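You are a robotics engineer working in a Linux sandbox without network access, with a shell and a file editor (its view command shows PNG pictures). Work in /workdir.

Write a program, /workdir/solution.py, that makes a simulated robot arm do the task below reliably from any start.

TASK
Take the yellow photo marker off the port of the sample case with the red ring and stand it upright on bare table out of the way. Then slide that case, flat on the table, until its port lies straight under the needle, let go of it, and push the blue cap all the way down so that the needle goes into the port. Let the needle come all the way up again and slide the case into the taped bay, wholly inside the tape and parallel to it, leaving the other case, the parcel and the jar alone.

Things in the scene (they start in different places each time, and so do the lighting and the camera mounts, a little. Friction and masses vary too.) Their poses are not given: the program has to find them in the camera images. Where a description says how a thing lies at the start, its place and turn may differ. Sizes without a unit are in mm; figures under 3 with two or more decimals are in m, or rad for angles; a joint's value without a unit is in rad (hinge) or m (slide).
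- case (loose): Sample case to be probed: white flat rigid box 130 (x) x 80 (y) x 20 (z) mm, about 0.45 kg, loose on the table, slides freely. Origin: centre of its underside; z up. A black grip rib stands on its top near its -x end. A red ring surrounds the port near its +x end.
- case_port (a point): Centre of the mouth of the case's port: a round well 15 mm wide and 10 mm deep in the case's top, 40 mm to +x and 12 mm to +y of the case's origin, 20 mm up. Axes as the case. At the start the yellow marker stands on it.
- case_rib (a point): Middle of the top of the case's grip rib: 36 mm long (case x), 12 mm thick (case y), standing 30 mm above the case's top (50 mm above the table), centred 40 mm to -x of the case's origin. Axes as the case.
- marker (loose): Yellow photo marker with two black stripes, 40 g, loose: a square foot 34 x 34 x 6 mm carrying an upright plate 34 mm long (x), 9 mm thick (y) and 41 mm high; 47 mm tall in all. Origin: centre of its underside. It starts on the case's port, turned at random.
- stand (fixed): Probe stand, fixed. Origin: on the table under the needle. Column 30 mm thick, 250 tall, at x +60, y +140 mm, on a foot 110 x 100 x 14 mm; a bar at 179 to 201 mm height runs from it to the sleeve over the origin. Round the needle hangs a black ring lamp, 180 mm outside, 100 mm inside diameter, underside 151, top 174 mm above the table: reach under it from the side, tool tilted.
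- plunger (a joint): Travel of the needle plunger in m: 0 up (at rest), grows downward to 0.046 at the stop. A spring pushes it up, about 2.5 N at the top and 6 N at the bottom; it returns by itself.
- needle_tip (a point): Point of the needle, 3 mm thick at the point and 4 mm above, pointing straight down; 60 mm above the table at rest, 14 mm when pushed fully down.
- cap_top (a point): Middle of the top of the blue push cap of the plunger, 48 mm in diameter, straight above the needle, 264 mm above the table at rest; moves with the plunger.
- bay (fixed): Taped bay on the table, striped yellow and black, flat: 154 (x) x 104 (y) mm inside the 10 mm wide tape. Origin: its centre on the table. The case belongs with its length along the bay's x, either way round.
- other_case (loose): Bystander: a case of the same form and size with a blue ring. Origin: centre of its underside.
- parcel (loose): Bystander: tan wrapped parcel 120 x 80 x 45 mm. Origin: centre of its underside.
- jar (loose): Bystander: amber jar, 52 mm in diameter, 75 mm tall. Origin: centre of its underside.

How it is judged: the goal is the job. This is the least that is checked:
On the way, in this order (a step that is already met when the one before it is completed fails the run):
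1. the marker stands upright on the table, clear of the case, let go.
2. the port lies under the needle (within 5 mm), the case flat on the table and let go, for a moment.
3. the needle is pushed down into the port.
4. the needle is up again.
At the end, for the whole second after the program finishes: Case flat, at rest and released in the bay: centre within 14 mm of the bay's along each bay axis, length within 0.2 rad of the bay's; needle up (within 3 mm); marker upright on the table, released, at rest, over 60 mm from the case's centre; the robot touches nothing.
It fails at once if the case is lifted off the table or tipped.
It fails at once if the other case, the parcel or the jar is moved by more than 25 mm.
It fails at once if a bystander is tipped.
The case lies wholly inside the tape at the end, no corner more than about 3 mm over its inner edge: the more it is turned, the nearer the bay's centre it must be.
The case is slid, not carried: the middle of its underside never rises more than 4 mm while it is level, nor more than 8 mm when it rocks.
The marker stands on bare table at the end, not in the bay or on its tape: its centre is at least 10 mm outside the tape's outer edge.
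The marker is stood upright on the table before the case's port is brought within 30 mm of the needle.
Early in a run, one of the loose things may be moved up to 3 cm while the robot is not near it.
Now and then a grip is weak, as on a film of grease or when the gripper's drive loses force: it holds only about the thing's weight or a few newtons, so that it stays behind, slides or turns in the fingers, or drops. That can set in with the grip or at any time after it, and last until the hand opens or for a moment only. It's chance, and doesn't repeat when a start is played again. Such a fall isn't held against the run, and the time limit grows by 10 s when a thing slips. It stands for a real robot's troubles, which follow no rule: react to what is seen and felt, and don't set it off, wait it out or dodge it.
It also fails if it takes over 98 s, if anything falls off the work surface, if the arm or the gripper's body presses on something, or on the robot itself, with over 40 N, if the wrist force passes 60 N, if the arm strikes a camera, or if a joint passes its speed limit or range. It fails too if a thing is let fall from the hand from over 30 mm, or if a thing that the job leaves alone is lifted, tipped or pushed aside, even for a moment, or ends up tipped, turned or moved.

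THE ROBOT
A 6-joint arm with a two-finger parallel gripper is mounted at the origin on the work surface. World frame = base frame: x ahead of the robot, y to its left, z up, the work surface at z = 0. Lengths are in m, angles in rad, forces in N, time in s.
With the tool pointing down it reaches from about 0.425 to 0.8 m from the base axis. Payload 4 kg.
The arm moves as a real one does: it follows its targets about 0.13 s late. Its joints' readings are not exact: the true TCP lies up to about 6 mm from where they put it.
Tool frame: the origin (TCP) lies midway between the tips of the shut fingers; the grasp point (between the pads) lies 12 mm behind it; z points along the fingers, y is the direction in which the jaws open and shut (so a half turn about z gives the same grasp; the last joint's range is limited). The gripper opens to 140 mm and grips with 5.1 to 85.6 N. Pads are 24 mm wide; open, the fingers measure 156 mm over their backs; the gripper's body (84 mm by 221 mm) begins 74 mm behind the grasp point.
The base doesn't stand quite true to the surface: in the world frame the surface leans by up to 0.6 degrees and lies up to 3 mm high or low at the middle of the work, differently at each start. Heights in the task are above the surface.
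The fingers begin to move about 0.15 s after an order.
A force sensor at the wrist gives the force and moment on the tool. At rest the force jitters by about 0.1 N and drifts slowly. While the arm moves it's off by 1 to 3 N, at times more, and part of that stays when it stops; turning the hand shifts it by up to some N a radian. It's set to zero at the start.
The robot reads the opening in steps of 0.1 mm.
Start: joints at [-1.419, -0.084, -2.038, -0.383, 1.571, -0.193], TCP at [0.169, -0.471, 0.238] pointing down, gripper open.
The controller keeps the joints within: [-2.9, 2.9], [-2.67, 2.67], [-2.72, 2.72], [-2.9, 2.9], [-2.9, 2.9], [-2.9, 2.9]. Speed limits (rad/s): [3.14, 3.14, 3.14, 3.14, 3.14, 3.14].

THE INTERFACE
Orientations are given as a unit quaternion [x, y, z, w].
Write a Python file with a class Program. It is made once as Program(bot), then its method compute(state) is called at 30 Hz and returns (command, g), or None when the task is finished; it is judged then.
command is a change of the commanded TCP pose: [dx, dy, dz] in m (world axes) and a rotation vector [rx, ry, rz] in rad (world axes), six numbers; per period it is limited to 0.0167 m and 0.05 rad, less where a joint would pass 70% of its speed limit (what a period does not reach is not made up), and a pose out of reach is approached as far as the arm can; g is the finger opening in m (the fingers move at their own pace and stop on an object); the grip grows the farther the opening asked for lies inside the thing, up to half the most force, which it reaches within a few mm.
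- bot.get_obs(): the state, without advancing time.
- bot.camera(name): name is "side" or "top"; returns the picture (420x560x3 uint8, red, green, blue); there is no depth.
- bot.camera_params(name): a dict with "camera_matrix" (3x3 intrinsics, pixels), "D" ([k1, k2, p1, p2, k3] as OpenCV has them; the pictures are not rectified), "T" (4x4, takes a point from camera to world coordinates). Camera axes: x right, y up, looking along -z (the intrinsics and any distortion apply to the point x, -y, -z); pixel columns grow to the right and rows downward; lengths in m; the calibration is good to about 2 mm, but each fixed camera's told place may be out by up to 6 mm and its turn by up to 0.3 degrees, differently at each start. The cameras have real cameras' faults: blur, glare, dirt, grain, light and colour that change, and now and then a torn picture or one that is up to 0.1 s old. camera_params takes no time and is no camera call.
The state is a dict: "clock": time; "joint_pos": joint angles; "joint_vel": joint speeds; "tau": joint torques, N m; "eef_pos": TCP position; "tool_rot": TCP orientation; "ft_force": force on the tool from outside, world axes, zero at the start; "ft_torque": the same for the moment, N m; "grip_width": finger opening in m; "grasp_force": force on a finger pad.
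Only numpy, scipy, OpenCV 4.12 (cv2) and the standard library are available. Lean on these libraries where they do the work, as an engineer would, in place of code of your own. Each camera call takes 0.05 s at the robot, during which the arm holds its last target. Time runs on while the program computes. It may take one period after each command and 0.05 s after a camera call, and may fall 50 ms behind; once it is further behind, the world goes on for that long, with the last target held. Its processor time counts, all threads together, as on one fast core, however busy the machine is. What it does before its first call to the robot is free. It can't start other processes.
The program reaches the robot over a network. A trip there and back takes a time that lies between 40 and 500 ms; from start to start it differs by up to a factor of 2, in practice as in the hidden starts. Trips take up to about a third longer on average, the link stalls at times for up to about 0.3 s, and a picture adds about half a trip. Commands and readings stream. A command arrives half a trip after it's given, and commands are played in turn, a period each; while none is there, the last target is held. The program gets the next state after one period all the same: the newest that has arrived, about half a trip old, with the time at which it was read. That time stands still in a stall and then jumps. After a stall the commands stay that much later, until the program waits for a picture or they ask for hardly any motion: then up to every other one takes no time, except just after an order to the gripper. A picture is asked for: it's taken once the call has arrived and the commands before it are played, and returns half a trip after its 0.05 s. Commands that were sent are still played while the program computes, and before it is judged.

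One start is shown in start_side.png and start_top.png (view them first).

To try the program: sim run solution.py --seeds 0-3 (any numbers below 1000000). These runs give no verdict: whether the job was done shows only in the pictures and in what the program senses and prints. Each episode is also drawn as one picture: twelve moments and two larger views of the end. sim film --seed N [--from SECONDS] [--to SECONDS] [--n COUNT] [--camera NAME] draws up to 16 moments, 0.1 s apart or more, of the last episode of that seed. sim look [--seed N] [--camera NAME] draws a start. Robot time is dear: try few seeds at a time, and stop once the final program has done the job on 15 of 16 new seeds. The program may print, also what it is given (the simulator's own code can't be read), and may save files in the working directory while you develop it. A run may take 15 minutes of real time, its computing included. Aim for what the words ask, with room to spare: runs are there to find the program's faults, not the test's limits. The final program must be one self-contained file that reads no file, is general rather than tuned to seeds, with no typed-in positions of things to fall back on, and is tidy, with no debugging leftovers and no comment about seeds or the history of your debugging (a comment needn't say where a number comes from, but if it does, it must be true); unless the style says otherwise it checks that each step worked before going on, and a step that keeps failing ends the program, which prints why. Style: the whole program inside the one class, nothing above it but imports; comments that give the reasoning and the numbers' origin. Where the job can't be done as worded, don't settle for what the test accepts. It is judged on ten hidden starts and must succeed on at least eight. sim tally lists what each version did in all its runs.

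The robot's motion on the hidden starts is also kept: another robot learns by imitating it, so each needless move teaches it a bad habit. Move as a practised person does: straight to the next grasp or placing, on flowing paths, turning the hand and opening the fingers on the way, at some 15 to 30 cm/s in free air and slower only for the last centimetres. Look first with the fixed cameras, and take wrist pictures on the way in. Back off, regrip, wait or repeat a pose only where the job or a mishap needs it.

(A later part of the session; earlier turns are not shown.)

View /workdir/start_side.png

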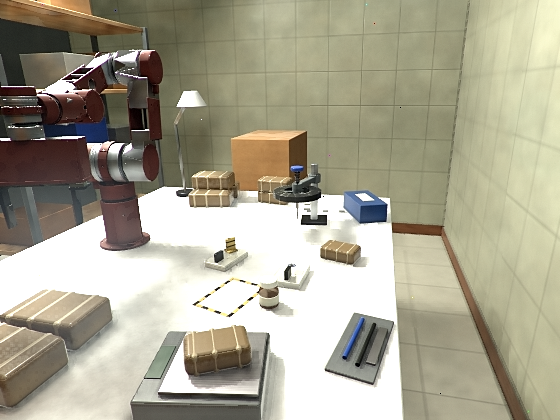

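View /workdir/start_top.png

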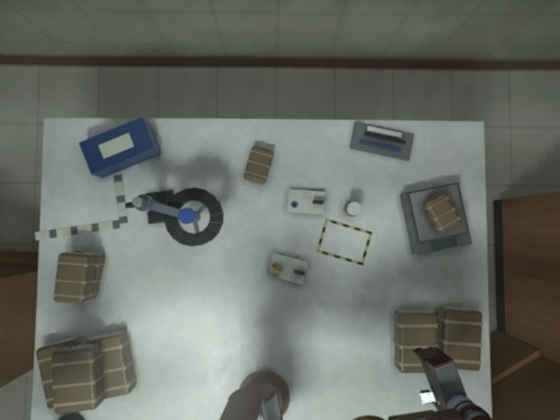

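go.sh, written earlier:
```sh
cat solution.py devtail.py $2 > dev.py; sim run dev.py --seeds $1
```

```bash
cd /workdir && wc -l solution.py && cat solution.py | sed -n 1,420p
```

```bash
cd /workdir && sed -n 420,1100p solution.py
```

```bash
cd /workdir && cat go.sh devtail.py inj.py; head -2 i1.py; cat fm.py; sim tally
```

```text
983 solution.py
from types import SimpleNamespace

import cv2
import numpy as np
from scipy.interpolate import BSpline
from scipy.ndimage import gaussian_filter1d
from scipy.optimize import least_squares
from scipy.spatial.transform import Rotation
from scipy.special import ndtr


class Program:
    """Clears the marker, probes the case under the needle and parks it in the bay.

    A thing's pose is (x, y, z, yaw) as the top camera sees it; a case's origin is
    taken under its port. The hand's pose is (x, y, z, yaw, tilt): the tool's x axis
    heads along yaw, and tilt leans the wrist back from it about the jaws' axis.
    The job is one generator that yields a command per period.
    """

    DT = 1 / 30

    # Sizes from the task.
    CASE_CENTRE = np.array([-0.040, -0.012, 0.0])  # from the port
    CASE_CORNERS = CASE_CENTRE + np.array([(65, 40, 0), (-65, 40, 0), (-65, -40, 0), (65, -40, 0)]) / 1000
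    CASE_TOP = 0.020
    BAY_INSIDE = (0.077, 0.052)
    RIB_THICKNESS = 0.012
    CAP_TOP = 0.264
    STROKE = 0.046
    STROKE_ON_LID = 0.040  # where the needle is stopped if it misses the port

    # Leaning by 32 degrees keeps the hand's body about 2 cm from both the lamp's
    # rim and the jar's lid. The TCP goes 3 mm behind the rib's middle, and so high
    # that the pads' low corner stays 9 mm over the case: arm and table errors summed.
    TILT = 0.56
    RIB_GRIP = np.array([-0.083, -0.012, 0.035])
    RIB_OPENING = 0.050
    MARKER_GRIP = 0.019  # TCP over the marker's underside: deep, but clear of its foot
    HOVER = 0.080  # this far up, the fingers hide nothing from the side camera

    # The part of the table that is searched and used: the arm's reach ahead, and a case's length more.
    AREA_MIDDLE = np.array([0.62, 0.0, 0.0, 0.0])
    AREA_SPAN = (0.30, 0.42)

    AIR_SPEED = 0.28
    SLIDE_SPEED = 0.16
    ACCELERATION = 0.7
    PRESS = 6.0  # N on the case while it slides, twice the force sensor's error in motion
    TOUCH = 0.3  # N on a pad; the cap at rest puts about 1.4 N on each

    # Optics, matched to the pictures: blur in pixels of brightness and of colour.
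    BLUR = {"top": (1.0, 2.0), "side": (0.5, 0.8)}
    # Log colour -> brightness, yellow-blue, red-green. Shadows only affect the first.
    OPPONENTS = np.float32([[1 / 3, 1 / 3, 1 / 3], [0.5, 0.5, -1], [1, -1, 0]])
    FINE = 4  # models are drawn this many times finer than the pictures
    # Correlations: things in full view score 0.5 to 0.95, bare table and clutter rarely over 0.3.
    FOUND = 0.35
    CLEAR = 0.55  # asked of the small things, which chance fits more easily

    BYSTANDERS = ("other_case", "parcel", "jar")

    def __init__(self, bot):
        self.bot = bot
        self.models = self.make_models()
        self.hand_points = self.make_hand_points()
        self.cameras = {name: dict(bot.camera_params(name), shift=np.zeros(2)) for name in self.BLUR}
        self.poses = {}
        self.grip_from_port = self.RIB_GRIP.copy()
        self.state = None
        self.steps = self.job()

    def compute(self, state):
        self.state = state
        try:
            return next(self.steps, None)
        except RuntimeError as reason:
            print("Stopped:", reason)
            return None

    # ------------------------------------------------------------------ the job

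    def job(self):
        self.opening = self.state["grip_width"]
        self.take_reading_as_target()
        self.survey()
        moved = yield from self.fly_in()
        yield from self.clear_marker()
        if moved:
            # With the marker off it, a case that was moved shows its port and its new turn.
            yield from self.approach(self.backed_off(self.rib_grip(self.poses["case"]), 0.12), self.RIB_OPENING)
            self.find_case(0.045)
        top = yield from self.grip_rib()
        if not self.marker_stands(top):
            print("The marker is not where it was set down.")
            yield from self.let_go_and_stand_back()
            self.find_marker()
            yield from self.clear_marker()
            yield from self.grip_rib()
        yield from self.probe_case()
        yield from self.park_case()
        print("Done.")

    def fly_in(self):
        """Swings round the base to just short of the marker and looks again. True if the marker was moved."""
        grip, thickness = self.choose_marker_grip()
        self.opening = thickness + 0.045
        start, hover = self.target, self.backed_off(grip, self.HOVER)
        # The straight line would pass too near the base; height is kept until late, turning done early.
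        swing = start + (hover - start) * (0.5, 0.5, 0.25, 0.6, 0.4)
        swing[:2] *= 1.1 * (np.hypot(*start[:2]) + np.hypot(*hover[:2])) / 2 / np.hypot(*swing[:2])
        yield from self.follow(self.path([swing, self.backed_off(hover, 0.06), hover]))
        self.unread = views = self.look("top", "side")
        self.take_reading_as_target()
        before = self.poses["marker"]
        marker_moved = self.track("marker", views)
        self.poses["case"][:2] += (self.poses["marker"] - before)[:2]
        return self.track("case", [self.without(view, "marker") for view in views]) or marker_moved

    # ------------------------------------------------------------------ the marker

    def clear_marker(self):
        for _ in range(4):
            marker = self.poses["marker"]
            if marker[2] == 0 and self.room_at(marker[None, :3])[0] > 0.045:
                return
            grip, thickness = self.choose_marker_grip()
            yield from self.approach(grip, thickness + 0.045)
            # 0.4 mm inside gives about 14 N: plenty for 40 g, and it slides before forces grow.
            self.opening = thickness - 0.0004
            yield self.command(self.target)
            # The fingers take half a second to close: time to think.
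            self.track_bystanders()
            down = self.choose_marker_spot()
            if (yield from self.wait_for_grip(thickness)) and (yield from self.carry_marker(down)):
                yield from self.release(thickness + 0.030)
                return
            print("The marker is not held; looking for it.")
            yield from self.let_go_and_stand_back()
            self.find_marker()
        raise RuntimeError("the marker cannot be moved")

    def carry_marker(self, down):
        """Carries it 14 mm over the case's top and sets it down by touch. False if it left the fingers."""
        lost = lambda: self.state["grasp_force"] == 0
        start, marker = self.target, self.poses["marker"]
        top = down[2] + self.CASE_TOP + 0.014
        via = [np.r_[start[:2], top, start[3:]], np.r_[(start + 0.4 * (down - start))[:2], top, start[3:]],
               np.r_[down[:2], top - 0.008, down[3:]], down + (0, 0, 0.003, 0, 0)]
        felt = False
        if (yield from self.follow(self.path(via, 0.2, gentle=True, last=0.012), lost)):
            free = self.force()[2]
            felt = yield from self.creep_down(down[2] - 0.010, lambda: lost() or self.force()[2] > free + 2.5)
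        hand = self.reading()
        turn = hand[3] - start[3]
        self.poses["marker"] = np.r_[hand[:2] + self.place(marker[:3] - start[:3], (0, 0, 0, turn))[:2], 0.0, marker[3] + turn]
        return felt and not lost()

    # ------------------------------------------------------------------ the case

    def probe_case(self):
        goal = self.needle_goal()
        for _ in range(3):
            # The needle has 5 mm of play, of which the lean of table and camera may take 3.
            yield from self.bring_case(goal, 0.0016)
            yield from self.release(self.RIB_OPENING)
            grip = np.r_[self.reading()[:2], self.RIB_GRIP[2], self.target[3:]]
            travel = yield from self.push_cap(grip)
            if travel > (self.STROKE + self.STROKE_ON_LID) / 2:
                yield from self.leave_cap(travel, [self.backed_off(grip, 0.05), grip])
                if not (yield from self.close_on_rib()):
                    yield from self.regrip()
                return
            print(f"The needle stopped after {travel * 1000:.0f} mm, beside the port.")
            yield from self.leave_cap(travel, [self.backed_off(grip, 0.14)])
            self.find_case(0.045)
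            yield from self.grip_rib()
        raise RuntimeError("the needle does not go into the port")

    def park_case(self):
        goal = self.bay_goal()
        for _ in range(3):
            # The bay leaves 12 mm on every side.
            yield from self.bring_case(goal, 0.004)
            yield from self.release(self.RIB_OPENING)
            yield from self.follow(self.path([self.backed_off(self.target, self.HOVER)]))
            self.find_case(0.02)
            corners = self.place(self.CASE_CORNERS, self.poses["case"])
            if (np.abs(self.local(corners, self.poses["bay"])[:, :2]) < self.BAY_INSIDE).all():
                return
            print("The case lies on the tape.")
            yield from self.grip_rib()
        raise RuntimeError("the case does not stay in the bay")

    def needle_goal(self):
        """The case's pose under the needle. Any turn would do, so it takes half of what the bay needs."""
        return np.r_[self.poses["stand"][:3], (self.poses["case"][3] + self.bay_goal()[3]) / 2]

    def bay_goal(self):
        """The case's pose in the middle of the bay, whichever way round is nearer."""
        x, y, _, yaw = self.poses["bay"]
        yaw = self.nearest_angle(yaw, self.poses["case"][3], np.pi)
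        return np.r_[self.place(-self.CASE_CENTRE, (x, y, 0, yaw)), yaw]

    def rib_grip(self, case):
        """The hand's pose on the rib, for one pose of the case or a row of them."""
        return np.concatenate([self.place(self.grip_from_port, case.T), case[..., [3, 3]] * (1, 0) + (0, self.TILT)], -1)

    def grip_rib(self):
        """Takes the case by its rib. Returns the top view in which its port was then measured."""
        for _ in range(3):
            yield from self.approach(self.rib_grip(self.poses["case"]), self.RIB_OPENING + 0.010)
            if (yield from self.close_on_rib()):
                self.unread = self.look("top")
                top, = self.unread
                seen = self.find_port(top)
                self.note_hold()
                if seen:
                    # The jaws have centred the rib, which shows how far camera and arm differ sideways.
                    self.grip_from_port[1] = -self.port_from_hand[1]
                self.port_at_grip = self.port_from_hand
                self.track_bystanders()
                return top
            yield from self.let_go_and_stand_back()
            self.find_case(0.06)
        raise RuntimeError("the case's rib cannot be gripped")

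    def regrip(self):
        print("The case is not held as it should be; taking it afresh.")
        yield from self.let_go_and_stand_back()
        # The hand goes on for up to 0.6 s before news of a slip has stopped it.
        self.find_case(0.14)
        yield from self.grip_rib()

    def close_on_rib(self):
        self.opening = 0.0
        yield self.command(self.target)
        self.track_bystanders()
        held = yield from self.wait_for_grip(self.RIB_THICKNESS)
        yield from self.settle(0.05)
        return held

    def note_hold(self):
        """Ties the port, as last seen, to the hand's reading, which cancels the errors of camera and arm.

        The jaws have lined the case up with the hand.
        """
        hand = self.reading() * (1, 1, 0, 1, 1)
        self.poses["case"][3] = hand[3]
        self.port_from_hand = self.local(self.poses["case"][:3], hand)

    def case_in_hand(self):
        hand = self.reading() * (1, 1, 0, 1, 1)
        return np.r_[self.place(self.port_from_hand, hand), hand[3]]

    def bring_case(self, goal, tolerance):
        """Slides the case to the goal and corrects it by sight, taking it afresh if it slips far."""
        for _ in range(4):
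            for attempt in range(4):
                far = np.hypot(*(self.poses["case"] - goal)[:2]) > 0.015
                held = yield from self.slide(goal)
                self.poses["case"] = self.case_in_hand()
                # Over a short way the arm's reckoning will do if the port is hidden; the next step checks it.
                if not held or (not self.find_port(*self.look("top")) and far):
                    break
                self.note_hold()
                # Past 12 mm the pads leave the rib's end, and making up for it would near the lamp.
                if np.linalg.norm(self.port_from_hand - self.port_at_grip) > 0.012:
                    break
                # The arm's backlash is about a millimetre; asking for less each time avoids hunting.
                if np.hypot(*(self.poses["case"] - goal)[:2]) < tolerance + 0.0004 * attempt:
                    return
            yield from self.regrip()
        raise RuntimeError("the case does not get to its place")

    def slide(self, goal):
        """Slides the held case, keeping it lightly pressed on the leaning table. False if the rib left the fingers."""
        route = self.plan_slide(self.case_in_hand(), goal)
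        hand = np.c_[self.place(-self.port_from_hand, route.T), route[:, 3], np.full(len(route), self.TILT)]
        # The arm gives a little under load; moving on from the target keeps that allowed for.
        for pose in self.pace(hand - hand[0] + self.target, self.SLIDE_SPEED, gentle=True):
            if self.state["grip_width"] < self.RIB_THICKNESS - 0.003:
                yield from self.settle()
                return False
            # 0.3 mm/s per N against 7 N/mm stays stable with up to 0.7 s of delay.
            excess = self.force()[2] - self.PRESS
            pose[2] = self.target[2] + np.clip(excess * 0.0003, -0.004, 0.008) * self.DT
            yield self.command(pose)
        yield from self.settle()
        return True

    # ------------------------------------------------------------------ the cap

    def over_needle(self, ahead, up):
        """The hand, turned as it is, with the fingertips' low corner this far from the cap's top at rest."""
        # Leaning, the 24 mm wide fingertips touch with a corner that lies behind and below the TCP.
        offset = (ahead + 0.012 * np.cos(self.TILT), 0, self.CAP_TOP + up + 0.012 * np.sin(self.TILT))
        return np.r_[self.place(offset, (*self.poses["stand"][:3], self.target[3])), self.target[3], self.TILT]

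    def round_the_lamp(self):
        """Via poses from the cap outwards that keep the fingers some 2 cm off the cap's edge and the lamp's rim."""
        return [self.over_needle(0, 0.040), self.over_needle(-0.120, 0.015), self.over_needle(-0.150, -0.110)]

    def push_cap(self, grip):
        """From the rib up to the cap, and down with it until it stops. Returns how far it went."""
        speed = 0.05
        poses = self.path([self.backed_off(grip, 0.05), *self.round_the_lamp()[::-1], self.over_needle(0, 0.012)], last=speed)
        clear_of_rib = np.argmax(poses[:, 2] > 0.09)
        yield from self.follow(poses[:clear_of_rib])
        self.opening = 0.0
        yield from self.follow(poses[clear_of_rib:])

        # The pads feel the spring without the wrist sensor's noise.
        free, above = self.force()[2], self.height()
        while self.state["grasp_force"] < self.TOUCH:
            above = self.height()
            if self.target[2] < self.over_needle(0, -0.036)[2]:
                raise RuntimeError("the cap is not felt")
            yield self.command(self.target - (0, 0, speed * self.DT, 0, 0))
        # The touch came between two readings, which are up to 4 mm apart unless the link stalls.
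        touch = max((above + self.height()) / 2, above - 0.002)

        # Briskly as far as the needle is sure to go, then by feel: the spring gives at most 6 N.
        sure = np.r_[self.target[:2], min(self.target[2], touch - self.STROKE_ON_LID + 0.001), self.target[3:]]
        yield from self.follow(self.path([sure], speed, first=speed, last=0.012))
        if not (yield from self.creep_down(self.height() - self.STROKE, lambda: self.force()[2] > free + 10)):
            raise RuntimeError("the plunger's stop is not felt")
        self.bottom = self.height()
        # From here the arm hides nothing of the way to the bay.
        self.unread = self.look("top", "side")
        return touch - self.bottom

    def leave_cap(self, travel, via):
        """Lets the cap rise under the fingers, feeling that it comes all the way, and goes on round the lamp."""
        rise = self.path([np.r_[self.target[:2], self.bottom + travel, self.target[3:]]], 0.08, last=0.08)
        away = self.path(self.round_the_lamp() + via, start=rise[-1], first=0.08, gentle=True)
        parted = None
        for pose in np.vstack([rise, away]):
            if parted is None and self.state["grasp_force"] < self.TOUCH:
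                parted = self.height()
                self.opening = self.RIB_OPENING
            yield self.command(pose)
        if parted is None or parted < self.bottom + min(travel, self.STROKE) - 0.003:
            raise RuntimeError("the needle has not come up again")

    # ------------------------------------------------------------------ motion

    @staticmethod
    def rotation(pose):
        return Rotation.from_euler("ZYX", pose[..., [3, 4, 4]] * (1, -1, 0) + (0, 0, np.pi))

    @staticmethod
    def backed_off(pose, distance):
        """The pose withdrawn along the fingers."""
        back = distance * np.sin(pose[4])
        return pose + (-back * np.cos(pose[3]), -back * np.sin(pose[3]), distance * np.cos(pose[4]), 0, 0)

    @staticmethod
    def nearest_angle(angle, near, period):
        return angle + period * np.round((near - angle) / period)

    def reading(self):
        yaw, pitch, _ = Rotation.from_quat(self.state["tool_rot"]).as_euler("ZYX")
        return np.r_[self.state["eef_pos"], yaw, -pitch]

    def height(self):
        return self.state["eef_pos"][2]

    def force(self):
        return self.state["ft_force"] - self.force_zero

    def take_reading_as_target(self):
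        """Commands are changes only, so the target is learnt from the arm at rest in free air."""
        self.target = self.reading()
        self.target_rotation = Rotation.from_quat(self.state["tool_rot"])
        self.force_zero = self.state["ft_force"].copy()

    def command(self, pose):
        rotation = self.rotation(pose)
        change = np.r_[pose[:3] - self.target[:3], (rotation * self.target_rotation.inv()).as_rotvec()]
        self.target, self.target_rotation = np.array(pose), rotation
        return change, self.opening

    @staticmethod
    def spline(points, at=np.sin(np.linspace(0, np.pi / 2, 120)) ** 2):
        """Points of the clamped B-spline; by default denser at the ends, where the speed changes most."""
        degree = min(3, len(points) - 1)
        knots = np.r_[[0] * degree, np.linspace(0, 1, len(points) - degree + 1), [1] * degree]
        return BSpline(knots, np.array(points), degree)(at)

    def path(self, via, speed=AIR_SPEED, start=None, **ends):
        """One pose per period along a spline that rounds off the via poses and ends at the last."""
        return self.pace(self.spline([self.target if start is None else start, *via]), speed, **ends)

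    def pace(self, poses, speed, first=0.0, last=0.0, gentle=False):
        # A radian counts as 0.2 m, which keeps turns inside the 0.05 rad per period.
        steps = np.diff(poses, axis=0) * (1, 1, 1, 0.2, 0.2)
        ds = np.linalg.norm(steps, axis=1) + 1e-9
        s = np.r_[0, np.cumsum(ds)]
        bend = np.linalg.norm(np.diff(steps / ds[:, None], axis=0), axis=1) / ds[1:]
        limit = np.r_[first, np.minimum(speed, np.sqrt(1.5 * self.ACCELERATION / (bend + 1e-9))), last]
        if gentle:
            limit = np.minimum(limit, 0.025 + 4 * (s[-1] - s))
        # The fastest speed that can be reached from, and braked to, every limit.
        v = np.sqrt((limit ** 2 + 2 * self.ACCELERATION * np.abs(s[:, None] - s)).min(1))
        t = np.r_[0, np.cumsum(2 * ds / (v[1:] + v[:-1]))]
        ticks = np.linspace(0, t[-1], int(np.ceil(t[-1] / self.DT)) + 1)[1:]
        return np.column_stack([np.interp(ticks, t, column) for column in poses.T])

    def follow(self, poses, abort=lambda: False):
        for pose in poses:
            if abort():
                return False
            yield self.command(pose)
        return True

    def approach(self, grip, opening):
        """To a grip along the fingers' direction, from low down by way of a lift that clears the marker and the ribs."""
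        via = [self.backed_off(grip, 0.04), grip]
        if np.hypot(*(self.backed_off(grip, self.HOVER) - self.target)[:2]) > 0.04:
```

```text
        if np.hypot(*(self.backed_off(grip, self.HOVER) - self.target)[:2]) > 0.04:
            via.insert(0, self.backed_off(grip, 0.09))
        if self.target[2] < 0.06:
            via = [self.backed_off(self.target, 0.05), self.backed_off(self.target, 0.10)] + via
        poses = self.path(via, gentle=True)
        yield from self.follow(poses[:len(poses) // 3])
        self.opening = opening
        yield from self.follow(poses[len(poses) // 3:])

    def let_go_and_stand_back(self):
        """Withdraws far enough for both cameras to see what the hand has left."""
        yield from self.release(max(self.RIB_OPENING, self.state["grip_width"] + 0.025))
        yield from self.follow(self.path([self.backed_off(self.target, 0.16)]))

    def creep_down(self, floor, felt):
        """Lowers the hand until something is felt.

        The arm gives about 7 N per mm and news of a touch comes late, so the target
        goes at most 3 mm ahead of the reading.
        """
        for _ in range(90):
            if felt():
                yield self.command(np.r_[self.target[:2], max(self.target[2], self.height() - 0.001), self.target[3:]])
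                return True
            lowest = max(floor, self.height() - 0.003)
            drop = np.clip(self.target[2] - lowest, 0, 0.012 * self.DT)
            yield self.command(self.target - (0, 0, drop, 0, 0))
        return False

    def wait_until(self, done, seconds):
        end = self.state["clock"] + seconds
        while not done() and self.state["clock"] < end:
            yield self.command(self.target)
        return done()

    def settle(self, least=0.25):
        start = self.state["clock"]
        yield from self.wait_until(lambda: self.state["clock"] > start + least and np.abs(self.state["joint_vel"]).max() < 0.01, 0.8)

    def wait_for_grip(self, thickness):
        def closed():
            if self.state["grasp_force"] == 0:
                self.force_zero = self.state["ft_force"].copy()
            return self.state["grip_width"] < thickness + 0.0015 and self.state["grasp_force"] > 2
        return (yield from self.wait_until(closed, 1.2))

    def release(self, opening):
        wide = min(self.state["grip_width"] + 0.008, opening - 0.002)
        self.opening = opening
        if not (yield from self.wait_until(lambda: self.state["grip_width"] > wide, 2.0)):
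            raise RuntimeError("the fingers do not open")

    # ------------------------------------------------------------------ planning

    # The hand in the tool frame, in mm, as measured in the pictures: of the body's
    # 84 mm, 52 are a housing and the rest a narrow bracket on its -x side.
    HAND = (((-26, 26), (-111, 111), (-200, -86)), ((-58, -26), (-15, 15), (-145, -100)), ((-36, 36), (-36, 36), (-300, -200)))

    def make_hand_points(self):
        points = []
        for box in self.HAND:
            ticks = [np.linspace(a, b, int((b - a) / 22) + 2) for a, b in box]
            grid = np.stack(np.meshgrid(*ticks), -1).reshape(-1, 3)
            points.append(grid[sum(np.isin(grid[:, k], box[k]) for k in range(3)) >= 1] / 1000)
        return np.vstack(points)

    def solids(self, *names):
        """Things as upright boxes with rounded corners: pose, centre, half sizes, corner radius."""
        case = [((-40, -12, 10), (65, 40, 10), 0), ((-80, -12, 25), (18, 6, 25), 0)]
        shapes = {"case": case, "other_case": case, "parcel": [((0, 0, 22), (60, 40, 23), 0)],
                  "jar": [((0, 0, 37), (26, 26, 38), 26)], "marker": [((0, 0, 23), (17, 17, 24), 0)],
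                  "bay": [((0, 0, 0), (87, 62, 20), 0)],
                  "stand": [((0, 0, 162), (92, 92, 12), 92), ((0, 0, 220), (24, 24, 44), 24),
                            ((60, 140, 125), (25, 25, 125), 25), ((60, 140, 7), (55, 50, 7), 0)]}
        return [(self.poses[name], np.divide(c, 1000), np.divide(h, 1000), r / 1000) for name in names for c, h, r in shapes[name]]

    def distances(self, points, solids):
        """Signed distance of each point from each solid, the solids along the first axis."""
        out = []
        for pose, centre, half, radius in solids:
            x, y, z = np.moveaxis(np.abs(self.local(points, pose) - centre) - half + (radius, radius, 0), -1, 0)
            flat = np.hypot(np.maximum(x, 0), np.maximum(y, 0)) + np.minimum(np.maximum(x, y), 0) - radius
            out.append(np.where(z > 0, np.hypot(np.maximum(flat, 0), z), flat))
        return np.array(out)

    def strain(self, poses):
        """By how many rad hand poses overstrain the elbow or the last joint; 0 if they are comfortable.

        The link lengths are fitted to the arm's own joint and TCP readings. The elbow is
        kept to the fold it has at the stated least reach, the last joint 0.15 rad off its end.
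        """
        poses = np.atleast_2d(poses)
        x, _, z = np.moveaxis(self.rotation(poses).as_matrix(), -1, 0)
        wrist = poses[:, :3] - 0.2605 * z
        base = np.arctan2(wrist[:, 1], wrist[:, 0]) - np.arcsin(np.minimum(0.0957 / np.hypot(*wrist.T[:2]), 1))
        across = np.c_[-np.sin(base), np.cos(base), 0 * base]
        link = np.cross(z, across)
        link /= np.linalg.norm(link, axis=1)[:, None]
        span = np.linalg.norm(wrist - 0.2271 * link - 0.0957 * across - (0, 0, 0.3016), axis=1)
        elbow = np.arccos(np.clip((span ** 2 - 0.3155 ** 2 - 0.3128 ** 2) / (2 * 0.3155 * 0.3128), -1, 1))
        last = np.arctan2((np.cross(link, x) * z).sum(1), (link * x).sum(1))
        last = self.nearest_angle(last, base - poses[:, 3], 2 * np.pi)
        return np.maximum(0, np.maximum(np.abs(elbow - 1.55) - 1.0, np.abs(last) - 2.75))

    def hand_clearance(self, pose, solids):
        return self.distances(self.rotation(pose).apply(self.hand_points) + pose[:3], solids).min()

    def choose_marker_grip(self):
        """The hand's pose on the marker, and the width between the jaws there.

        Best is the plate's faces, leaning as for the rib. If the wide body does not fit
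        beside the lamp so, the hand goes askew (the jaws then turn the marker) or takes
        the plate by its edges.
        """
        marker, stand = self.poses["marker"], self.solids("stand", "jar")
        options = []
        for quarter in range(-2, 2):
            thickness, skews = (0.034, (0,)) if quarter % 2 else (0.009, (0, -0.2, 0.2, -0.4, 0.4))
            for askew in skews:
                yaw = self.nearest_angle(marker[3], self.poses["case"][3], np.pi) + quarter * np.pi / 2 + askew
                for tilt in (self.TILT, self.TILT / 2, 0.0):
                    # The pads' middle goes on the plate's axis.
                    tcp = self.place((0.012 * np.sin(tilt), 0, self.MARKER_GRIP + 0.012 * np.sin(tilt)), (*marker[:3], yaw))
                    grip = np.r_[tcp, yaw, tilt]
                    turning = abs(yaw - self.poses["case"][3]) + self.TILT - tilt
                    options.append((0.02 * (quarter % 2) + 0.03 * abs(askew) + 0.006 * turning + self.strain(grip)[0], grip, thickness))
        best = (np.inf,)
        for cost, grip, thickness in sorted(options, key=lambda option: option[0]):
            if cost < best[0]:
                room = min(self.hand_clearance(self.backed_off(grip, up), stand) for up in (0, 0.04))
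                best = min(best, (cost + max(0, 0.035 - room), room, grip, thickness), key=lambda option: option[0])
        if best[1] < 0.010:
            raise RuntimeError("no room for the hand at the marker")
        return best[2:]

    def room_at(self, spots):
        """How far places on the table are from the things, the bay, and the lanes the case will be slid along."""
        stops = self.poses["case"], self.needle_goal(), self.bay_goal()
        _, *body = self.solids("case")[0]
        lanes = [(pose, *body) for start, goal in zip(stops, stops[1:]) for pose in self.plan_slide(start, goal, ())[::7]]
        return self.distances(spots, lanes + self.solids("stand", "bay", *self.BYSTANDERS)).min(0)

    def choose_marker_spot(self):
        """The hand's pose for setting the marker down: the nearest place that is out of everything's way."""
        start, marker, case = self.target, self.poses["marker"], self.poses["case"]
        ticks = np.arange(-0.24, 0.24, 0.012)
        spots = np.stack(np.meshgrid(ticks + marker[0], ticks + marker[1], [0.0]), -1).reshape(-1, 3)
        spots = spots[(np.abs(spots - self.AREA_MIDDLE[:3])[:, :2] < self.AREA_SPAN).all(1)]
        # 58 mm from the marker's middle leaves 34 mm beyond its corners.
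        spots = spots[self.room_at(spots) > 0.058]

        # Turning the hand on the way can bring the wrist back into reach.
        grip = self.rib_grip(case)
        ends = np.vstack([np.c_[spots + self.place(start[:3] - marker[:3], (0, 0, 0, yaw - start[3])), np.tile((yaw, start[4]), (len(spots), 1))]
                          for yaw in (start[3], *(grip[3] + np.array([0, 0.35, 0.7])))])
        ends = ends[self.strain(ends) == 0]
        way = sum(np.linalg.norm(ends[:, :2] - pose[:2], axis=1) + 0.05 * np.abs(ends[:, 3] - pose[3]) for pose in (start, grip))
        low, tall = self.solids(*self.BYSTANDERS) + self.solids("case")[1:], self.solids("stand", "jar")
        # From the rib, the hand must not hide the marker from the top camera.
        cover = self.rotation(grip).apply(self.hand_points) + grip[:3]
        for end in ends[np.argsort(way)]:
            line = np.linspace(end, start, 10)
            if (np.linalg.norm(cover[:, :2] - end[:2], axis=1).min() > 0.055
                    and self.distances(line[:-1, :3] * (1, 1, 0) + (0, 0, 0.025), low).min() > 0.04
                    and all(self.hand_clearance(pose, tall) > 0.02 for pose in line[:-1:3])):
                return end
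        raise RuntimeError("no free place for the marker")

    def plan_slide(self, start, goal, also=("marker",)):
        """The case's poses along the least bent curve that keeps it 25 mm from everything, where there is room."""
        solids = self.solids("stand", *self.BYSTANDERS, *also)
        corners = self.CASE_CORNERS
        outline = np.vstack([np.linspace(corners[k - 1], corners[k], 8, endpoint=False) for k in range(4)])
        straight = np.linspace(start, goal, 4)
        blend = self.spline(np.eye(4), np.linspace(0, 1, 25))

        def control(bend):
            points = straight.copy()
            points[1:3, [0, 1, 3]] += bend.reshape(2, 3) * (1, 1, 8)
            return points

        def room(bend):
            route = blend @ control(bend)
            points = self.place(outline, route.T[:, :, None])
            return self.distances(points, solids).min(2)

        direct = room(np.zeros(6))
        # Near its ends the route cannot have more room than the ends themselves.
        along = np.linspace(0, np.hypot(*(goal - start)[:2]), 25)
        wanted = np.minimum(0.025, np.minimum(direct[:, :1] + 0.25 * along, direct[:, -1:] + 0.25 * along[::-1]))
        bend = np.zeros(6)
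        if (direct < wanted - 0.002).any():
            cost = lambda b: np.r_[b, 8 * np.maximum(wanted - room(b), 0).ravel(), self.strain(self.rib_grip(blend @ control(b)))]
            side = np.r_[self.place((goal - start)[:3], (0, 0, 0, np.pi / 2))[:2], 0] / along[-1]
            guesses = [np.r_[a * side, b * side] for a in (-0.1, 0, 0.1) for b in (-0.1, 0, 0.1)]
            bend = least_squares(cost, min(guesses, key=lambda b: np.square(cost(b)).sum()), x_scale=0.03, max_nfev=12, ftol=0.01).x
            if room(bend)[:, 1:-1].min() < min(0.003, direct[:, [0, -1]].min()):
                raise RuntimeError("no free way for the case")
        return self.spline(control(bend))

    # ------------------------------------------------------------------ finding things

    def look(self, *cameras):
        """Fresh views, with whatever the hand covers in them left out."""
        images = [self.bot.camera(name) for name in cameras]
        self.state = self.bot.get_obs()
        half = self.state["grip_width"] * 500
        fingers = [((-12, 12), (side * half, side * (half + 8)), (-90, 0)) for side in (-1, 1)]
        rotation = Rotation.from_quat(self.state["tool_rot"])
        hand = [rotation.apply(self.block(*box, None)[0]) + self.state["eef_pos"] for box in (*self.HAND, *fingers)]
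        views = [self.view(name, image, hand) for name, image in zip(cameras, images)]
        if "stand" in self.poses:
            views = [self.without(v, "stand") if v.camera == "top" else v for v in views]
        return views

    def survey(self):
        """Finds everything, searching all the table that the arm can work on."""
        for _ in range(3):
            self.poses = {}
            missing = self.search_table(*self.look("top", "side"))
            if not missing:
                return
        raise RuntimeError(f"cannot find the {missing}")

    def search_table(self, top, side):
        poses = self.poses
        middle, span = self.AREA_MIDDLE, self.AREA_SPAN
        turns = lambda count, period: np.arange(count) * period / count
        anywhere = lambda name, yaws=(0,), view=top: self.scan(name, [view], middle, span, 0.005, yaws)[0]
        scores = {}

        # Round parts are found first, as they need no search over the turn.
        pose, _ = self.refine("lamp", [top], anywhere("lamp"))
        # The pale bar crosses the black lamp on its way to the column.
        bar = np.array([(0.060, 0.140, 0.0)]) * [[0.45], [0.52]] + (0, 0, 0.201)
        flanks = np.vstack([self.place(bar, (0, 0, 0, turn)) for turn in (-0.45, 0.45)])
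        poses["stand"], scores["stand"] = self.refine("stand", [top], self.turn_to_contrast(top, pose, bar, flanks), 0.06)
        top, self.empty_stand = self.without(top, "stand"), top.colours
        poses["bay"], scores["bay"] = self.refine("bay", [top], anywhere("bay", turns(15, np.pi), top), 0.08)
        poses["parcel"], scores["parcel"] = self.refine("parcel", [top], anywhere("parcel", turns(4, np.pi), top), 0.35)
        self.register(side, "bay", 8)

        # The plate's turn shows far better from the side.
        pose = anywhere("marker", (0,), top) + (0, 0, self.CASE_TOP, 0)
        pose, _ = self.scan("marker", [top, side], pose, 0.012, 0.002, turns(12, np.pi))
        poses["marker"], scores["marker"] = self.refine("marker", [top, side], pose, 0.2)

        # The case to probe is the one whose port is under the marker.
        views = [self.without(top, "marker"), self.without(side, "marker")]
        rib = np.array([(x, -0.012, 0.045) for x in (-0.090, -0.080, -0.070)])
        lid = np.array([(-0.080, -0.037, 0.020), (-0.080, 0.013, 0.020), (-0.045, -0.012, 0.020)])
        pose = self.turn_to_contrast(top, poses["marker"] * (1, 1, 0, 0), lid, rib)
        poses["case"], scores["case"] = self.refine("case", views, pose, 0.08)
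        top = self.without(top, "case", "marker", "bay", "parcel")
        pose = self.turn_to_contrast(top, anywhere("blue_port", (0,), top), lid, rib)
        poses["other_case"], scores["other_case"] = self.refine("other_case", [top], pose, 0.06)
< truncated lines 257-322 >
...       seen = explained > 0.4
            # A clear sight explains 0.7 to 0.95. A poorer one is no better than the arm's reckoning, about 2 mm.
            if explained < 0.7 and np.linalg.norm(pose - reckoned) < 0.005:
                pose = (pose + reckoned) / 2
        else:
            pose, _ = self.scan("port", [top], pose, 0.018, 0.001)
            pose, score = self.scan("port", [top], pose, 0.002, 0.0002)
            seen = score > self.CLEAR
        if seen:
            self.poses["case"] = pose
        return seen

    def port_through_lamp(self, top, case):
        """Fits the port as it shows through the lamp's hole, where sleeve, spokes and rim may cover half of it.

        The pixels round it are a mix of the picture of the empty stand, a slope of shadow
        in the stand's gaps, and the port in those gaps. Returns the pose that lets this
        mix fit best, and the share of the misfit that the port explains (0 if it is no port).
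        """
        mouth = lambda xy: self.project("top", np.r_[xy, self.CASE_TOP])
        centre = mouth(case[:2])
        per_mm = np.linalg.norm(mouth(case[:2] + (0.001, 0)) - centre)
        first = np.rint(centre).astype(int) - 9
        x, y = np.meshgrid(*(first[:, None] + np.arange(19)))
        fine_x, fine_y = np.meshgrid(*(first[:, None] + (np.arange(19 * self.FINE) + 0.5) / self.FINE - 0.5))
        canvas, corner = self.paint("top", "stand", self.poses["stand"])
        gaps = 1 - cv2.warpAffine(np.float32(canvas[..., 3]) / 150, np.c_[np.eye(2), self.FINE * (corner - first)], fine_x.shape)
        as_pixels = lambda fine: self.shrink(cv2.GaussianBlur(fine, (0, 0), 0.6 * self.FINE))
        clear = as_pixels(gaps)
        weight = clear ** 2 * np.exp(-((x - centre[0]) ** 2 + (y - centre[1]) ** 2) / 7 ** 2)
        now, empty = (np.exp(colours[y, x, 0]) for colours in (top.colours, self.empty_stand))
        background = [clear, clear * (x - centre[0]), clear * (y - centre[1]), empty, 1]

        def port(xy):
            u, v = mouth(xy)
            radius = np.hypot(fine_x - u, fine_y - v) / per_mm
            # The ring, 12.4 mm in radius in the pictures, is a good half as dark as the well.
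            return as_pixels(gaps * (0.55 * ndtr(2 * (12.4 - radius)) + 0.45 * ndtr(2 * (7.5 - radius))))

        def mix(terms):
            columns, wanted = np.column_stack([(term * weight).ravel() for term in terms]), (now * weight).ravel()
            amounts = np.linalg.lstsq(columns, wanted, rcond=None)[0]
            return columns @ amounts - wanted, amounts

        fit = least_squares(lambda xy: mix([port(xy), *background])[0], case[:2], x_scale=0.001, xtol=1e-4,
                            bounds=(case[:2] - 0.006, case[:2] + 0.006))
        darkness = -mix([port(fit.x), *background])[1][0] * weight.sum() / ((now * weight).sum() + 1e-9)
        explained = 1 - np.square(fit.fun).sum() / (np.square(mix(background)[0]).sum() + 1e-9)
        return np.r_[fit.x, case[2:]], explained if darkness > 0.2 and not fit.active_mask.any() else 0.0

    # ------------------------------------------------------------------ matching models to pictures

    @staticmethod
    def block(x, y, z, colour):
        return np.array([(a, b, c) for a in x for b in y for c in z]) / 1000, colour

    @staticmethod
    def drum(centre, radius, z, colour):
        angles = np.linspace(0, 2 * np.pi, 16, endpoint=False)
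        rim = np.c_[np.cos(angles), np.sin(angles)] * radius + centre
        return np.vstack([np.c_[rim, np.full(16, h)] for h in z]) / 1000, colour

    def make_models(self):
        """Each thing as convex parts in drawing order, and the weights of the three colour channels.

        Sizes are in mm, from the task or else from the pictures, as are the colours,
        which are relative to the table's.
        """
        block, drum = self.block, self.drum
        black, grey, white = (0.2, 0.2, 0.2), (0.65, 0.65, 0.65), (1.05, 1.05, 1.05)
        red, blue, yellow = (0.7, 0.3, 0.3), (0.3, 0.42, 0.9), (0.95, 0.82, 0.25)
        amber, tape = (0.36, 0.22, 0.16), (0.65, 0.6, 0.3)

        def port(ring):
            return [drum((0, 0), 12, [20], ring), drum((0, 0), 7.5, [20], (0.27, 0.27, 0.27))]

        def case(ring):
            shade = block((-110, 30), (-57, 33), [0], (0.8, 0.8, 0.8))
            return [shade, block((-105, 25), (-52, 28), (0, 20), grey), block((-105, 25), (-52, 28), [20], white),
                    *port(ring), block((-98, -62), (-18, -6), (20, 50), black)]

        def beam(yaw, length, half, z, colour):
            points, _ = block(length, (-half, half), z, colour)
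            return self.place(points, (0, 0, 0, yaw)), colour

        levels = (6, 17, 21, 33, 37, 47)
        marker = [block((-17, 17), (-17, 17), (0, 6), yellow)]
        marker += [block((-17, 17), (-4.5, 4.5), levels[k:k + 2], black if k % 2 else yellow) for k in range(5)]
        rims = np.stack([drum((0, 0), r, (151, 174), None)[0].reshape(2, 16, 3) for r in (51, 91.5)])
        lamp = [(rims[:, :, [k - 1, k]].reshape(-1, 3), (0.28, 0.28, 0.28)) for k in range(16)]
        bar = np.arctan2(140, 60)
        stand = [block((5, 115), (90, 190), (0, 14), (0.3, 0.3, 0.33)), drum((60, 140), 15, (14, 179), grey),
                 drum((0, 0), 2.5, (60, 105), grey), drum((0, 0), 4, (105, 170), grey),
                 *(beam(bar + turn, (0, 50), 6, (162, 170), (0.5, 0.5, 0.5)) for turn in (2.094, -2.094)), *lamp,
                 drum((0, 0), 17.5, (155, 205), (0.5, 0.5, 0.5)), beam(bar, (0, 152), 14, (179, 201), (0.66, 0.7, 0.72)),
                 drum((60, 140), 24, (175, 205), grey), drum((60, 140), 15, (205, 250), white),
                 drum((0, 0), 24, (254, 264), (0.35, 0.5, 1.0))]
        bay = [block((-87, 87), y, [0], tape) for y in ((-62, -52), (52, 62))]
        bay += [block(x, (-52, 52), [0], tape) for x in ((-87, -77), (77, 87))]
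        jar = [drum((0, 0), 26, (0, 8), amber), drum((0, 0), 26, (8, 35), grey), drum((0, 0), 26, (35, 50), amber),
               drum((0, 0), 22, (59, 75), grey), drum((0, 0), 22, [75], white)]
        return {"case": (case(red), (1, 1, 2)), "other_case": (case(blue), (1, 1, 1)),
                "port": (port(red), (1, 1, 4)), "blue_port": (port(blue), (1, 3, 1)),
                "marker": (marker, (1, 2, 1)), "lamp": (lamp, (1, 0, 0)), "stand": (stand, (1, 1, 1)),
                "bay": (bay, (1, 2, 1)), "jar": (jar, (1, 1.5, 1.5)),
                "parcel": ([block((-60, 60), (-40, 40), (0, 45), (0.62, 0.53, 0.42))], (1, 3, 3))}

    @staticmethod
    def place(points, pose):
        """Points of a thing's frame in the world."""
        x, y, z = np.moveaxis(np.asarray(points, float), -1, 0)
        c, s = np.cos(pose[3]), np.sin(pose[3])
        return np.stack([c * x - s * y + pose[0], s * x + c * y + pose[1], z + pose[2]], -1)

    def local(self, points, pose):
        """World points in a thing's frame."""
        return self.place(points - pose[:3], (0, 0, 0, -pose[3]))

    def project(self, camera, points):
        """Pixels of world points. Written out because cv2.projectPoints also works out a Jacobian, too slow here."""
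        lens = self.cameras[camera]
        x, y, z = np.moveaxis((points - lens["T"][:3, 3]) @ lens["T"][:3, :3], -1, 0)
        x, y = -x / z, y / z
        k1, k2, p1, p2, k3 = lens["D"]
        r = x * x + y * y
        gain = 1 + r * (k1 + r * (k2 + r * k3)) + 2 * (p1 * y + p2 * x)
        matrix = lens["camera_matrix"]
        return np.stack([x * gain + p2 * r, y * gain + p1 * r], -1) * np.diag(matrix)[:2] + matrix[:2, 2] + lens["shift"]

    def opponents(self, rgb):
        return cv2.transform(cv2.log(rgb.astype(np.float32) + 15), self.OPPONENTS)

    @staticmethod
    def detail(colours, seen):
        """Colours less their local mean, which removes lighting, flicker and soft shadows."""
        weight = cv2.merge([seen] * 3)
        mean = cv2.GaussianBlur(colours * weight, (19, 19), 4) / (cv2.GaussianBlur(weight, (19, 19), 4) + 1e-3)
        return (colours - mean) * weight

    def view(self, camera, image, hidden):
        whole = SimpleNamespace(camera=camera, colours=self.opponents(image), seen=np.ones(image.shape[:2], np.float32))
        return self.masked(whole, hidden, 5)

    def without(self, view, *names):
        return self.masked(view, [self.place(points, self.poses[name]) for name in names for points, _ in self.models[name][0]], 3)

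    def masked(self, view, solids, spread):
        """The view without what these convex solids cover, widened for blur and error."""
        cover = np.zeros(view.seen.shape, np.uint8)
        for points in solids:
            if ((points - self.cameras[view.camera]["T"][:3, 3]) @ self.cameras[view.camera]["T"][:3, 2]).max() < -0.1:
                outline = np.rint(self.project(view.camera, points).clip(-2000, 2000) * 16).astype(np.int32)
                cv2.fillConvexPoly(cover, cv2.convexHull(outline), 1, cv2.LINE_8, 4)
        cover = cv2.dilate(cover, cv2.getStructuringElement(cv2.MORPH_ELLIPSE, (spread, spread)))
        return SimpleNamespace(camera=view.camera, colours=view.colours, seen=view.seen * (1 - cover))

    def paint(self, camera, name, pose):
        """A fine picture of the model (red, green, blue, cover; the table's level is 150) and its top left pixel."""
        parts, _ = self.models[name]
        pixels = self.project(camera, self.place(np.vstack([points for points, _ in parts]), pose))
        corner = np.floor(pixels.min(0)).astype(int) - 6
        size = np.ceil(pixels.max(0)).astype(int) + 7 - corner
        canvas = np.zeros((*(self.FINE * size[::-1]), 4), np.uint8)
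        fine = np.rint(((pixels - corner + 0.5) * self.FINE - 0.5) * 16).astype(np.int32)  # four fractional bits
        for (_, colour), outline in zip(parts, np.split(fine, np.cumsum([len(points) for points, _ in parts]))):
            cv2.fillConvexPoly(canvas, cv2.convexHull(outline), (*(150 * c for c in colour), 150), cv2.LINE_8, 4)
        return canvas, corner

    def shrink(self, fine):
        return cv2.resize(fine, None, fx=1 / self.FINE, fy=1 / self.FINE, interpolation=cv2.INTER_AREA)

    def draw(self, camera, name, pose):
        """The model's detail as the camera would show it on a plain table, each pixel's weight, and the top left pixel."""
        canvas, corner = self.paint(camera, name, pose)
        small = np.float32(self.shrink(canvas))
        sharp, soft = self.BLUR[camera]
        colours = self.opponents(cv2.GaussianBlur(small[..., :3] + (150 - small[..., 3:]), (0, 0), sharp))
        colours[..., 1:] = cv2.GaussianBlur(colours, (0, 0), soft)[..., 1:]
        weight = np.minimum(cv2.GaussianBlur(small[..., 3], (0, 0), 2) / 30, 1)
        return (colours - cv2.GaussianBlur(colours, (19, 19), 4)) * np.float32(self.models[name][1]), weight, corner

    def correlate(self, view, name, poses, shifts, slack=False):
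        """Normalised correlation of the model at each pose with the view, at each shift in pixels."""
        drawings = [self.draw(view.camera, name, pose) for pose in poses]
        low = np.floor(shifts.min((0, 1))).astype(int) - 3
        high = np.ceil(shifts.max((0, 1))).astype(int) + 3
        first = np.min([corner for _, _, corner in drawings], 0)
        last = np.max([corner + weight.shape[::-1] for _, weight, corner in drawings], 0)
        crop = lambda a: cv2.warpAffine(a, np.c_[np.eye(2), -(first + low)], tuple(last - first + high - low), flags=cv2.INTER_NEAREST)
        seen = crop(view.seen)
        image = self.detail(crop(view.colours), seen) * np.float32(self.models[name][1])
        energy = np.einsum("ijk,ijk->ij", image, image)
        shifts = np.float32(shifts - low)
        scores = []
        for model, weight, corner in drawings:
            (x, y), (w, h) = corner - first, high - low + weight.shape[::-1]
            slide = lambda a, b: cv2.matchTemplate(a[y:y + h, x:x + w], b, cv2.TM_CCORR)
            power = np.einsum("ijk,ijk->ij", model, model) * weight
            # The floors keep blank table and mostly hidden places from scoring well.
            score = slide(image, model * weight[..., None]) / np.sqrt(
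                (slide(energy, weight) + 0.02 * power.sum()) * np.maximum(slide(seen, power), 0.5 * power.sum()))
            if slack:
                score = cv2.dilate(score, np.ones((3, 3)))
            scores.append(cv2.remap(score, shifts, None, cv2.INTER_CUBIC))
        return np.array(scores)

    def scan(self, name, views, pose, reach, step, turns=(0,)):
        """The best pose on a grid round the given one, and its score.

        The first view sets the place; a second gets a pixel of slack, as the cameras disagree by that much.
        """
        ticks = [np.arange(-round(r / step), round(r / step) + 1) * step for r in np.broadcast_to(reach, 2)]
        moves = np.stack(np.meshgrid(*ticks, [0]), -1)[:, :, 0]
        middle = self.place(np.vstack([points for points, _ in self.models[name][0]]).mean(0), pose)
        poses = [pose + (0, 0, 0, turn) for turn in turns]
        scores = np.mean([self.correlate(view, name, poses, self.project(view.camera, middle + moves) - self.project(view.camera, middle), k > 0)
                          for k, view in enumerate(views)], 0)
        k, i, j = np.unravel_index(scores.argmax(), scores.shape)
        turn = turns[k]
        if 0 < k < len(turns) - 1:
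            before, peak, after = scores[k - 1:k + 2].max((1, 2))
            turn += (turns[1] - turns[0]) * (after - before) / (4 * peak - 2 * before - 2 * after + 1e-9)
        return pose + (*moves[i, j], turn), float(scores[k, i, j])

    def refine(self, name, views, pose, turn=0.0):
        for reach, step, t in ((0.010, 0.001, turn), (0.003, 0.00025, turn / 2)):
            pose, score = self.scan(name, views, pose, reach, step, (-t, 0, t) if t else (0,))
        return pose, score

    def turn_to_contrast(self, view, pose, pale, dark):
        """The pose turned so that the pale points of its frame are the most brighter than the dark ones."""
        poses = np.array([(*pose[:3], yaw) for yaw in np.linspace(-np.pi, np.pi, 180, endpoint=False)])
        brightness = lambda points: cv2.remap(view.colours[..., 0], np.float32(
            self.project(view.camera, self.place(points, poses.T[:, :, None]))), None, cv2.INTER_LINEAR)
        contrast = brightness(pale).min(1) - brightness(dark).max(1)
        return poses[gaussian_filter1d(contrast, 1.5, mode="wrap").argmax()]

    def register(self, view, name, reach):
        """Shifts a camera's calibration so that it sees this thing where the top camera does."""
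        ticks = np.arange(-reach, reach + 0.05, 0.1)
        shifts = np.stack(np.meshgrid(ticks, ticks), -1)
        scores = self.correlate(view, name, [self.poses[name]], shifts)[0]
        self.cameras[view.camera]["shift"] += shifts[np.unravel_index(scores.argmax(), scores.shape)]
```

```text
cat solution.py devtail.py $2 > dev.py; sim run dev.py --seeds $1 | grep -v -e drawn -e printed: | sed "s,(forces smoothed.*limit),," | cut -c1-160

import pickle as _pk, builtins as _b
_Base=Program
class _Bot:
    def __init__(s,b,o): s.b=b;s.o=o
    def camera_params(s,n): return s.b.camera_params(n)
    def get_obs(s): return s.b.get_obs()
    def camera(s,n):
        im=s.b.camera(n); o=s.o
        s.o.pics.append(dict(cam=n,im=im,st=s.b.get_obs(),tag=o.where(),poses={k:v.copy() for k,v in o.poses.items()},shift=o.cameras['side']['shift'].copy())); return im
class Program(_Base):
    def __init__(s,bot):
        s.pics=[];s.log=[];super().__init__(_Bot(bot,s))
        T=bot.camera_params('top')['T']; s.fn='/workdir/runs/%d.pkl'%(int(abs(T[0,3])*1e7)%100000); s.said=False
    def where(s):
        import sys
        f=sys._getframe();n=[]
        while f: n.append(f.f_code.co_name);f=f.f_back
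        return '<'.join(n[2:n.index('job')]) if 'job' in n else ''
    def compute(s,st):
        if not s.said: print('log',s.fn[14:]);s.said=True
        try: c=super().compute(st)
        except Exception:
            import traceback;print(traceback.format_exc());c=None
        g=s.steps;n=[]
        while g is not None and hasattr(g,'gi_code'): n.append(g.gi_code.co_name);g=g.gi_yieldfrom
        n=[x for x in n if x not in('follow','wait_until')]
        s.log.append(dict(st,p=s.target.copy(),g=s.opening,tag=n[-1]))
        big=np.linalg.norm(st['ft_force'])>35
        if c is None or big or len(s.log)%150==0: _pk.dump((s.log,s.pics,{n:s.bot.camera_params(n) for n in('top','side')},s.poses),open(s.fn,'wb'))
        return c
    def note(s,*a): print('  %.1f'%s.state['clock'],*a)
    def scan(s,*a,**k):
        r=super().scan(*a,**k); s.last=r[1]; return r
    def refine(s,*a,**k):
        r=super().refine(*a,**k); s.lastr=r[1]; s.lastp=r[0]; return r
    def find_port(s,top):
        o=s.poses['case'].copy();r=super().find_port(top);c=s.poses['case']
        s.note('port d',((c-o)[:2]*1e3).round(1),'%.2f'%s.last,'goal',min((((c-g)[:2]*1e3).round(1) for g in(s.poses['stand'],s.bay_goal())),key=np.linalg.norm));return r
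    def find_case(s,r):
        o=s.poses['case'].copy();super().find_case(r);s.note('case d',((s.poses['case']-o)*1e3).round(1),'%.2f'%s.lastr)
    def find_marker(s):
        try: super().find_marker()
        finally: s.note('marker found',s.poses['marker'].round(3),'%.2f'%s.lastr)
    def marker_stands(s,t):
        o=s.poses['marker'];r=super().marker_stands(t);s.note('marker',((s.lastp-o)[:2]*1e3).round(1),'%.2f'%s.lastr);return r
    def track(s,n,v):
        o=s.poses[n].copy();s.lastr=None;r=super().track(n,v)
        if r or (s.lastr and s.lastr>.3): s.note('track',n,r,((s.lastp-o)*1e3).round(1),'%.2f vs %.2f'%(s.lastr,s.last))
        return r
    def push_cap(s,g):
        r=yield from super().push_cap(g);s.note('travel %.1f'%(r*1e3));return r
    def slide(s,g):
        n=len(s.log);r=yield from super().slide(g);L=s.log[n:]
        if len(L)>40: f=np.array([l['ft_force'][2] for l in L[20:]])-s.force_zero[2];s.note('slide',r,'Fz %.1f..%.1f'%(f.min(),f.max()),'gf min %.0f'%min(l['grasp_force'] for l in L[3:]),'dz %.1f'%((L[-1]['p'][2]-L[0]['p'][2])*1e3))
        return r
_P2=Program
class Program(_P2):
    """Fault injection: loosens the commanded opening once per kind."""
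    def __init__(s,bot):
        super().__init__(bot);s.k=int(s.fn[14:-4]);s.cnt={};s.loose=None;s.done=set();s.lie=None
    def survey(s):
        super().survey()
        if 'shift' in FAULTS:
            a=s.k;d=.028*np.r_[np.cos(a),np.sin(a),0,0];s.poses['marker']=s.poses['marker']+d;s.poses['case']=s.poses['case']+d;print('  INJ shift',d.round(3))
    def push_cap(s,g):
        r=yield from super().push_cap(g);return r
    def release(s,o):
        if 'miss' in FAULTS and 'miss' not in s.done and np.hypot(*(s.poses['case']-s.poses['stand'])[:2])<.003:
            s.done.add('miss');print('  INJ miss');yield from s.follow(s.path([s.target+(.006,-.008,0,0,0)],.03));yield from s.settle()
        yield from super().release(o)
    def compute(s,st):
        c=super().compute(st)
        if c is None: return c
        tag=s.log[-1]['tag'];s.cnt[tag]=s.cnt.get(tag,0)+1
        if tag=='carry_marker' and 'drop' in FAULTS and 'drop' not in s.done and s.cnt[tag]>=DROP[s.k%len(DROP)]:
            s.done.add('drop');s.loose=.0105;print('  INJ drop at step',s.cnt[tag],st['clock'])
        if tag=='slide' and 'rib' in FAULTS:
            k='rib2' if hasattr(s,'bottom') else 'rib1';s.cnt[k]=s.cnt.get(k,0)+1
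            if k not in s.done and s.cnt[k]>=5+s.k%40: s.done.add(k);s.loose=.0135;s.t0=st['clock'];print('  INJ',k,st['clock'])
        if s.loose==.0135 and st['clock']>s.t0+.55: s.loose=None
        if s.opening>.02: s.loose=None
        return c[0],(s.loose or c[1])
FAULTS=('drop','rib');DROP=(1,5,8,11,14)
_P2=Program
from hole import *
O=[]
for f in sys.argv[1:]:
    L,P,C=load('runs/%s.pkl'%f);ps=[p for p in P if 'find_marker' in p['tag']][:2];V=mk(C,ps[1]);V.bot.d.update({p['cam']:[p['im']] for p in ps});views=V.look('top','side')
    for z in(0,.02):
        p,s=V.scan('marker',views,np.r_[V.poses['marker'][:2],z,0],.15,.003,np.arange(8)*np.pi/8);p,s=V.refine('marker',views,p,.2);print(f,z,p*1e3,'%.2f'%s,['%.2f'%V.scan('marker',[v],p,.008,.002)[1] for v in views])
    r=[]
    for p,v in zip(ps,views):
        c=V.project(p['cam'],V.poses['marker'][:3]).astype(int);im=p['im'][:,:,::-1].copy();im=(255*(im/255)**.8).astype(np.uint8);im[...,0]=np.where(v.seen>0,im[...,0],im[...,0]//2+90)
        r.append(cv2.resize(im[c[1]-50:c[1]+40,c[0]-45:c[0]+45],None,fx=5,fy=5,interpolation=cv2.INTER_CUBIC))
    O.append(np.vstack(r))
cv2.imwrite('pics/z1.png',np.hstack(O))
version 1, grab.py: 1 runs, on seeds 0; peak wrist force 0 N, highest fall 0 mm, largest shift of a thing to be left alone 0 mm
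version 2, grab.py: 35 runs, on seeds 1-35; peak wrist force 0 N, highest fall 0 mm, largest shift of a thing to be left alone 0 mm
version 3, explore.py: 1 runs, on seeds 0; peak wrist force 60 N, highest fall 0 mm, largest shift of a thing to be left alone 0 mm
version 4, explore.py: 1 runs, on seeds 0; peak wrist force 26 N, highest fall 0 mm, largest shift of a thing to be left alone 0 mm
version 5, dev.py: 2 runs, on seeds 0-1; peak wrist force 30 N, highest fall 0 mm, largest shift of a thing to be left alone 0 mm
version 6, dev.py: 6 runs, on seeds 2-7; peak wrist force 37 N, highest fall 0 mm, largest shift of a thing to be left alone 0 mm
version 7, dev.py: 12 runs, on seeds 6-17; peak wrist force 30 N, highest fall 0 mm, largest shift of a thing to be left alone 0 mm
version 8, dev.py: 6 runs, on seeds 18-23; peak wrist force 32 N, highest fall 0 mm, largest shift of a thing to be left alone 0 mm
version 9, dev.py: 4 runs, on seeds 20-23; peak wrist force 26 N, highest fall 5 mm, largest shift of a thing to be left alone 0 mm
version 10, dev.py: 2 runs, on seeds 24-25; peak wrist force 33 N, highest fall 0 mm, largest shift of a thing to be left alone 0 mm
The program as it stands hasn't run.
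```

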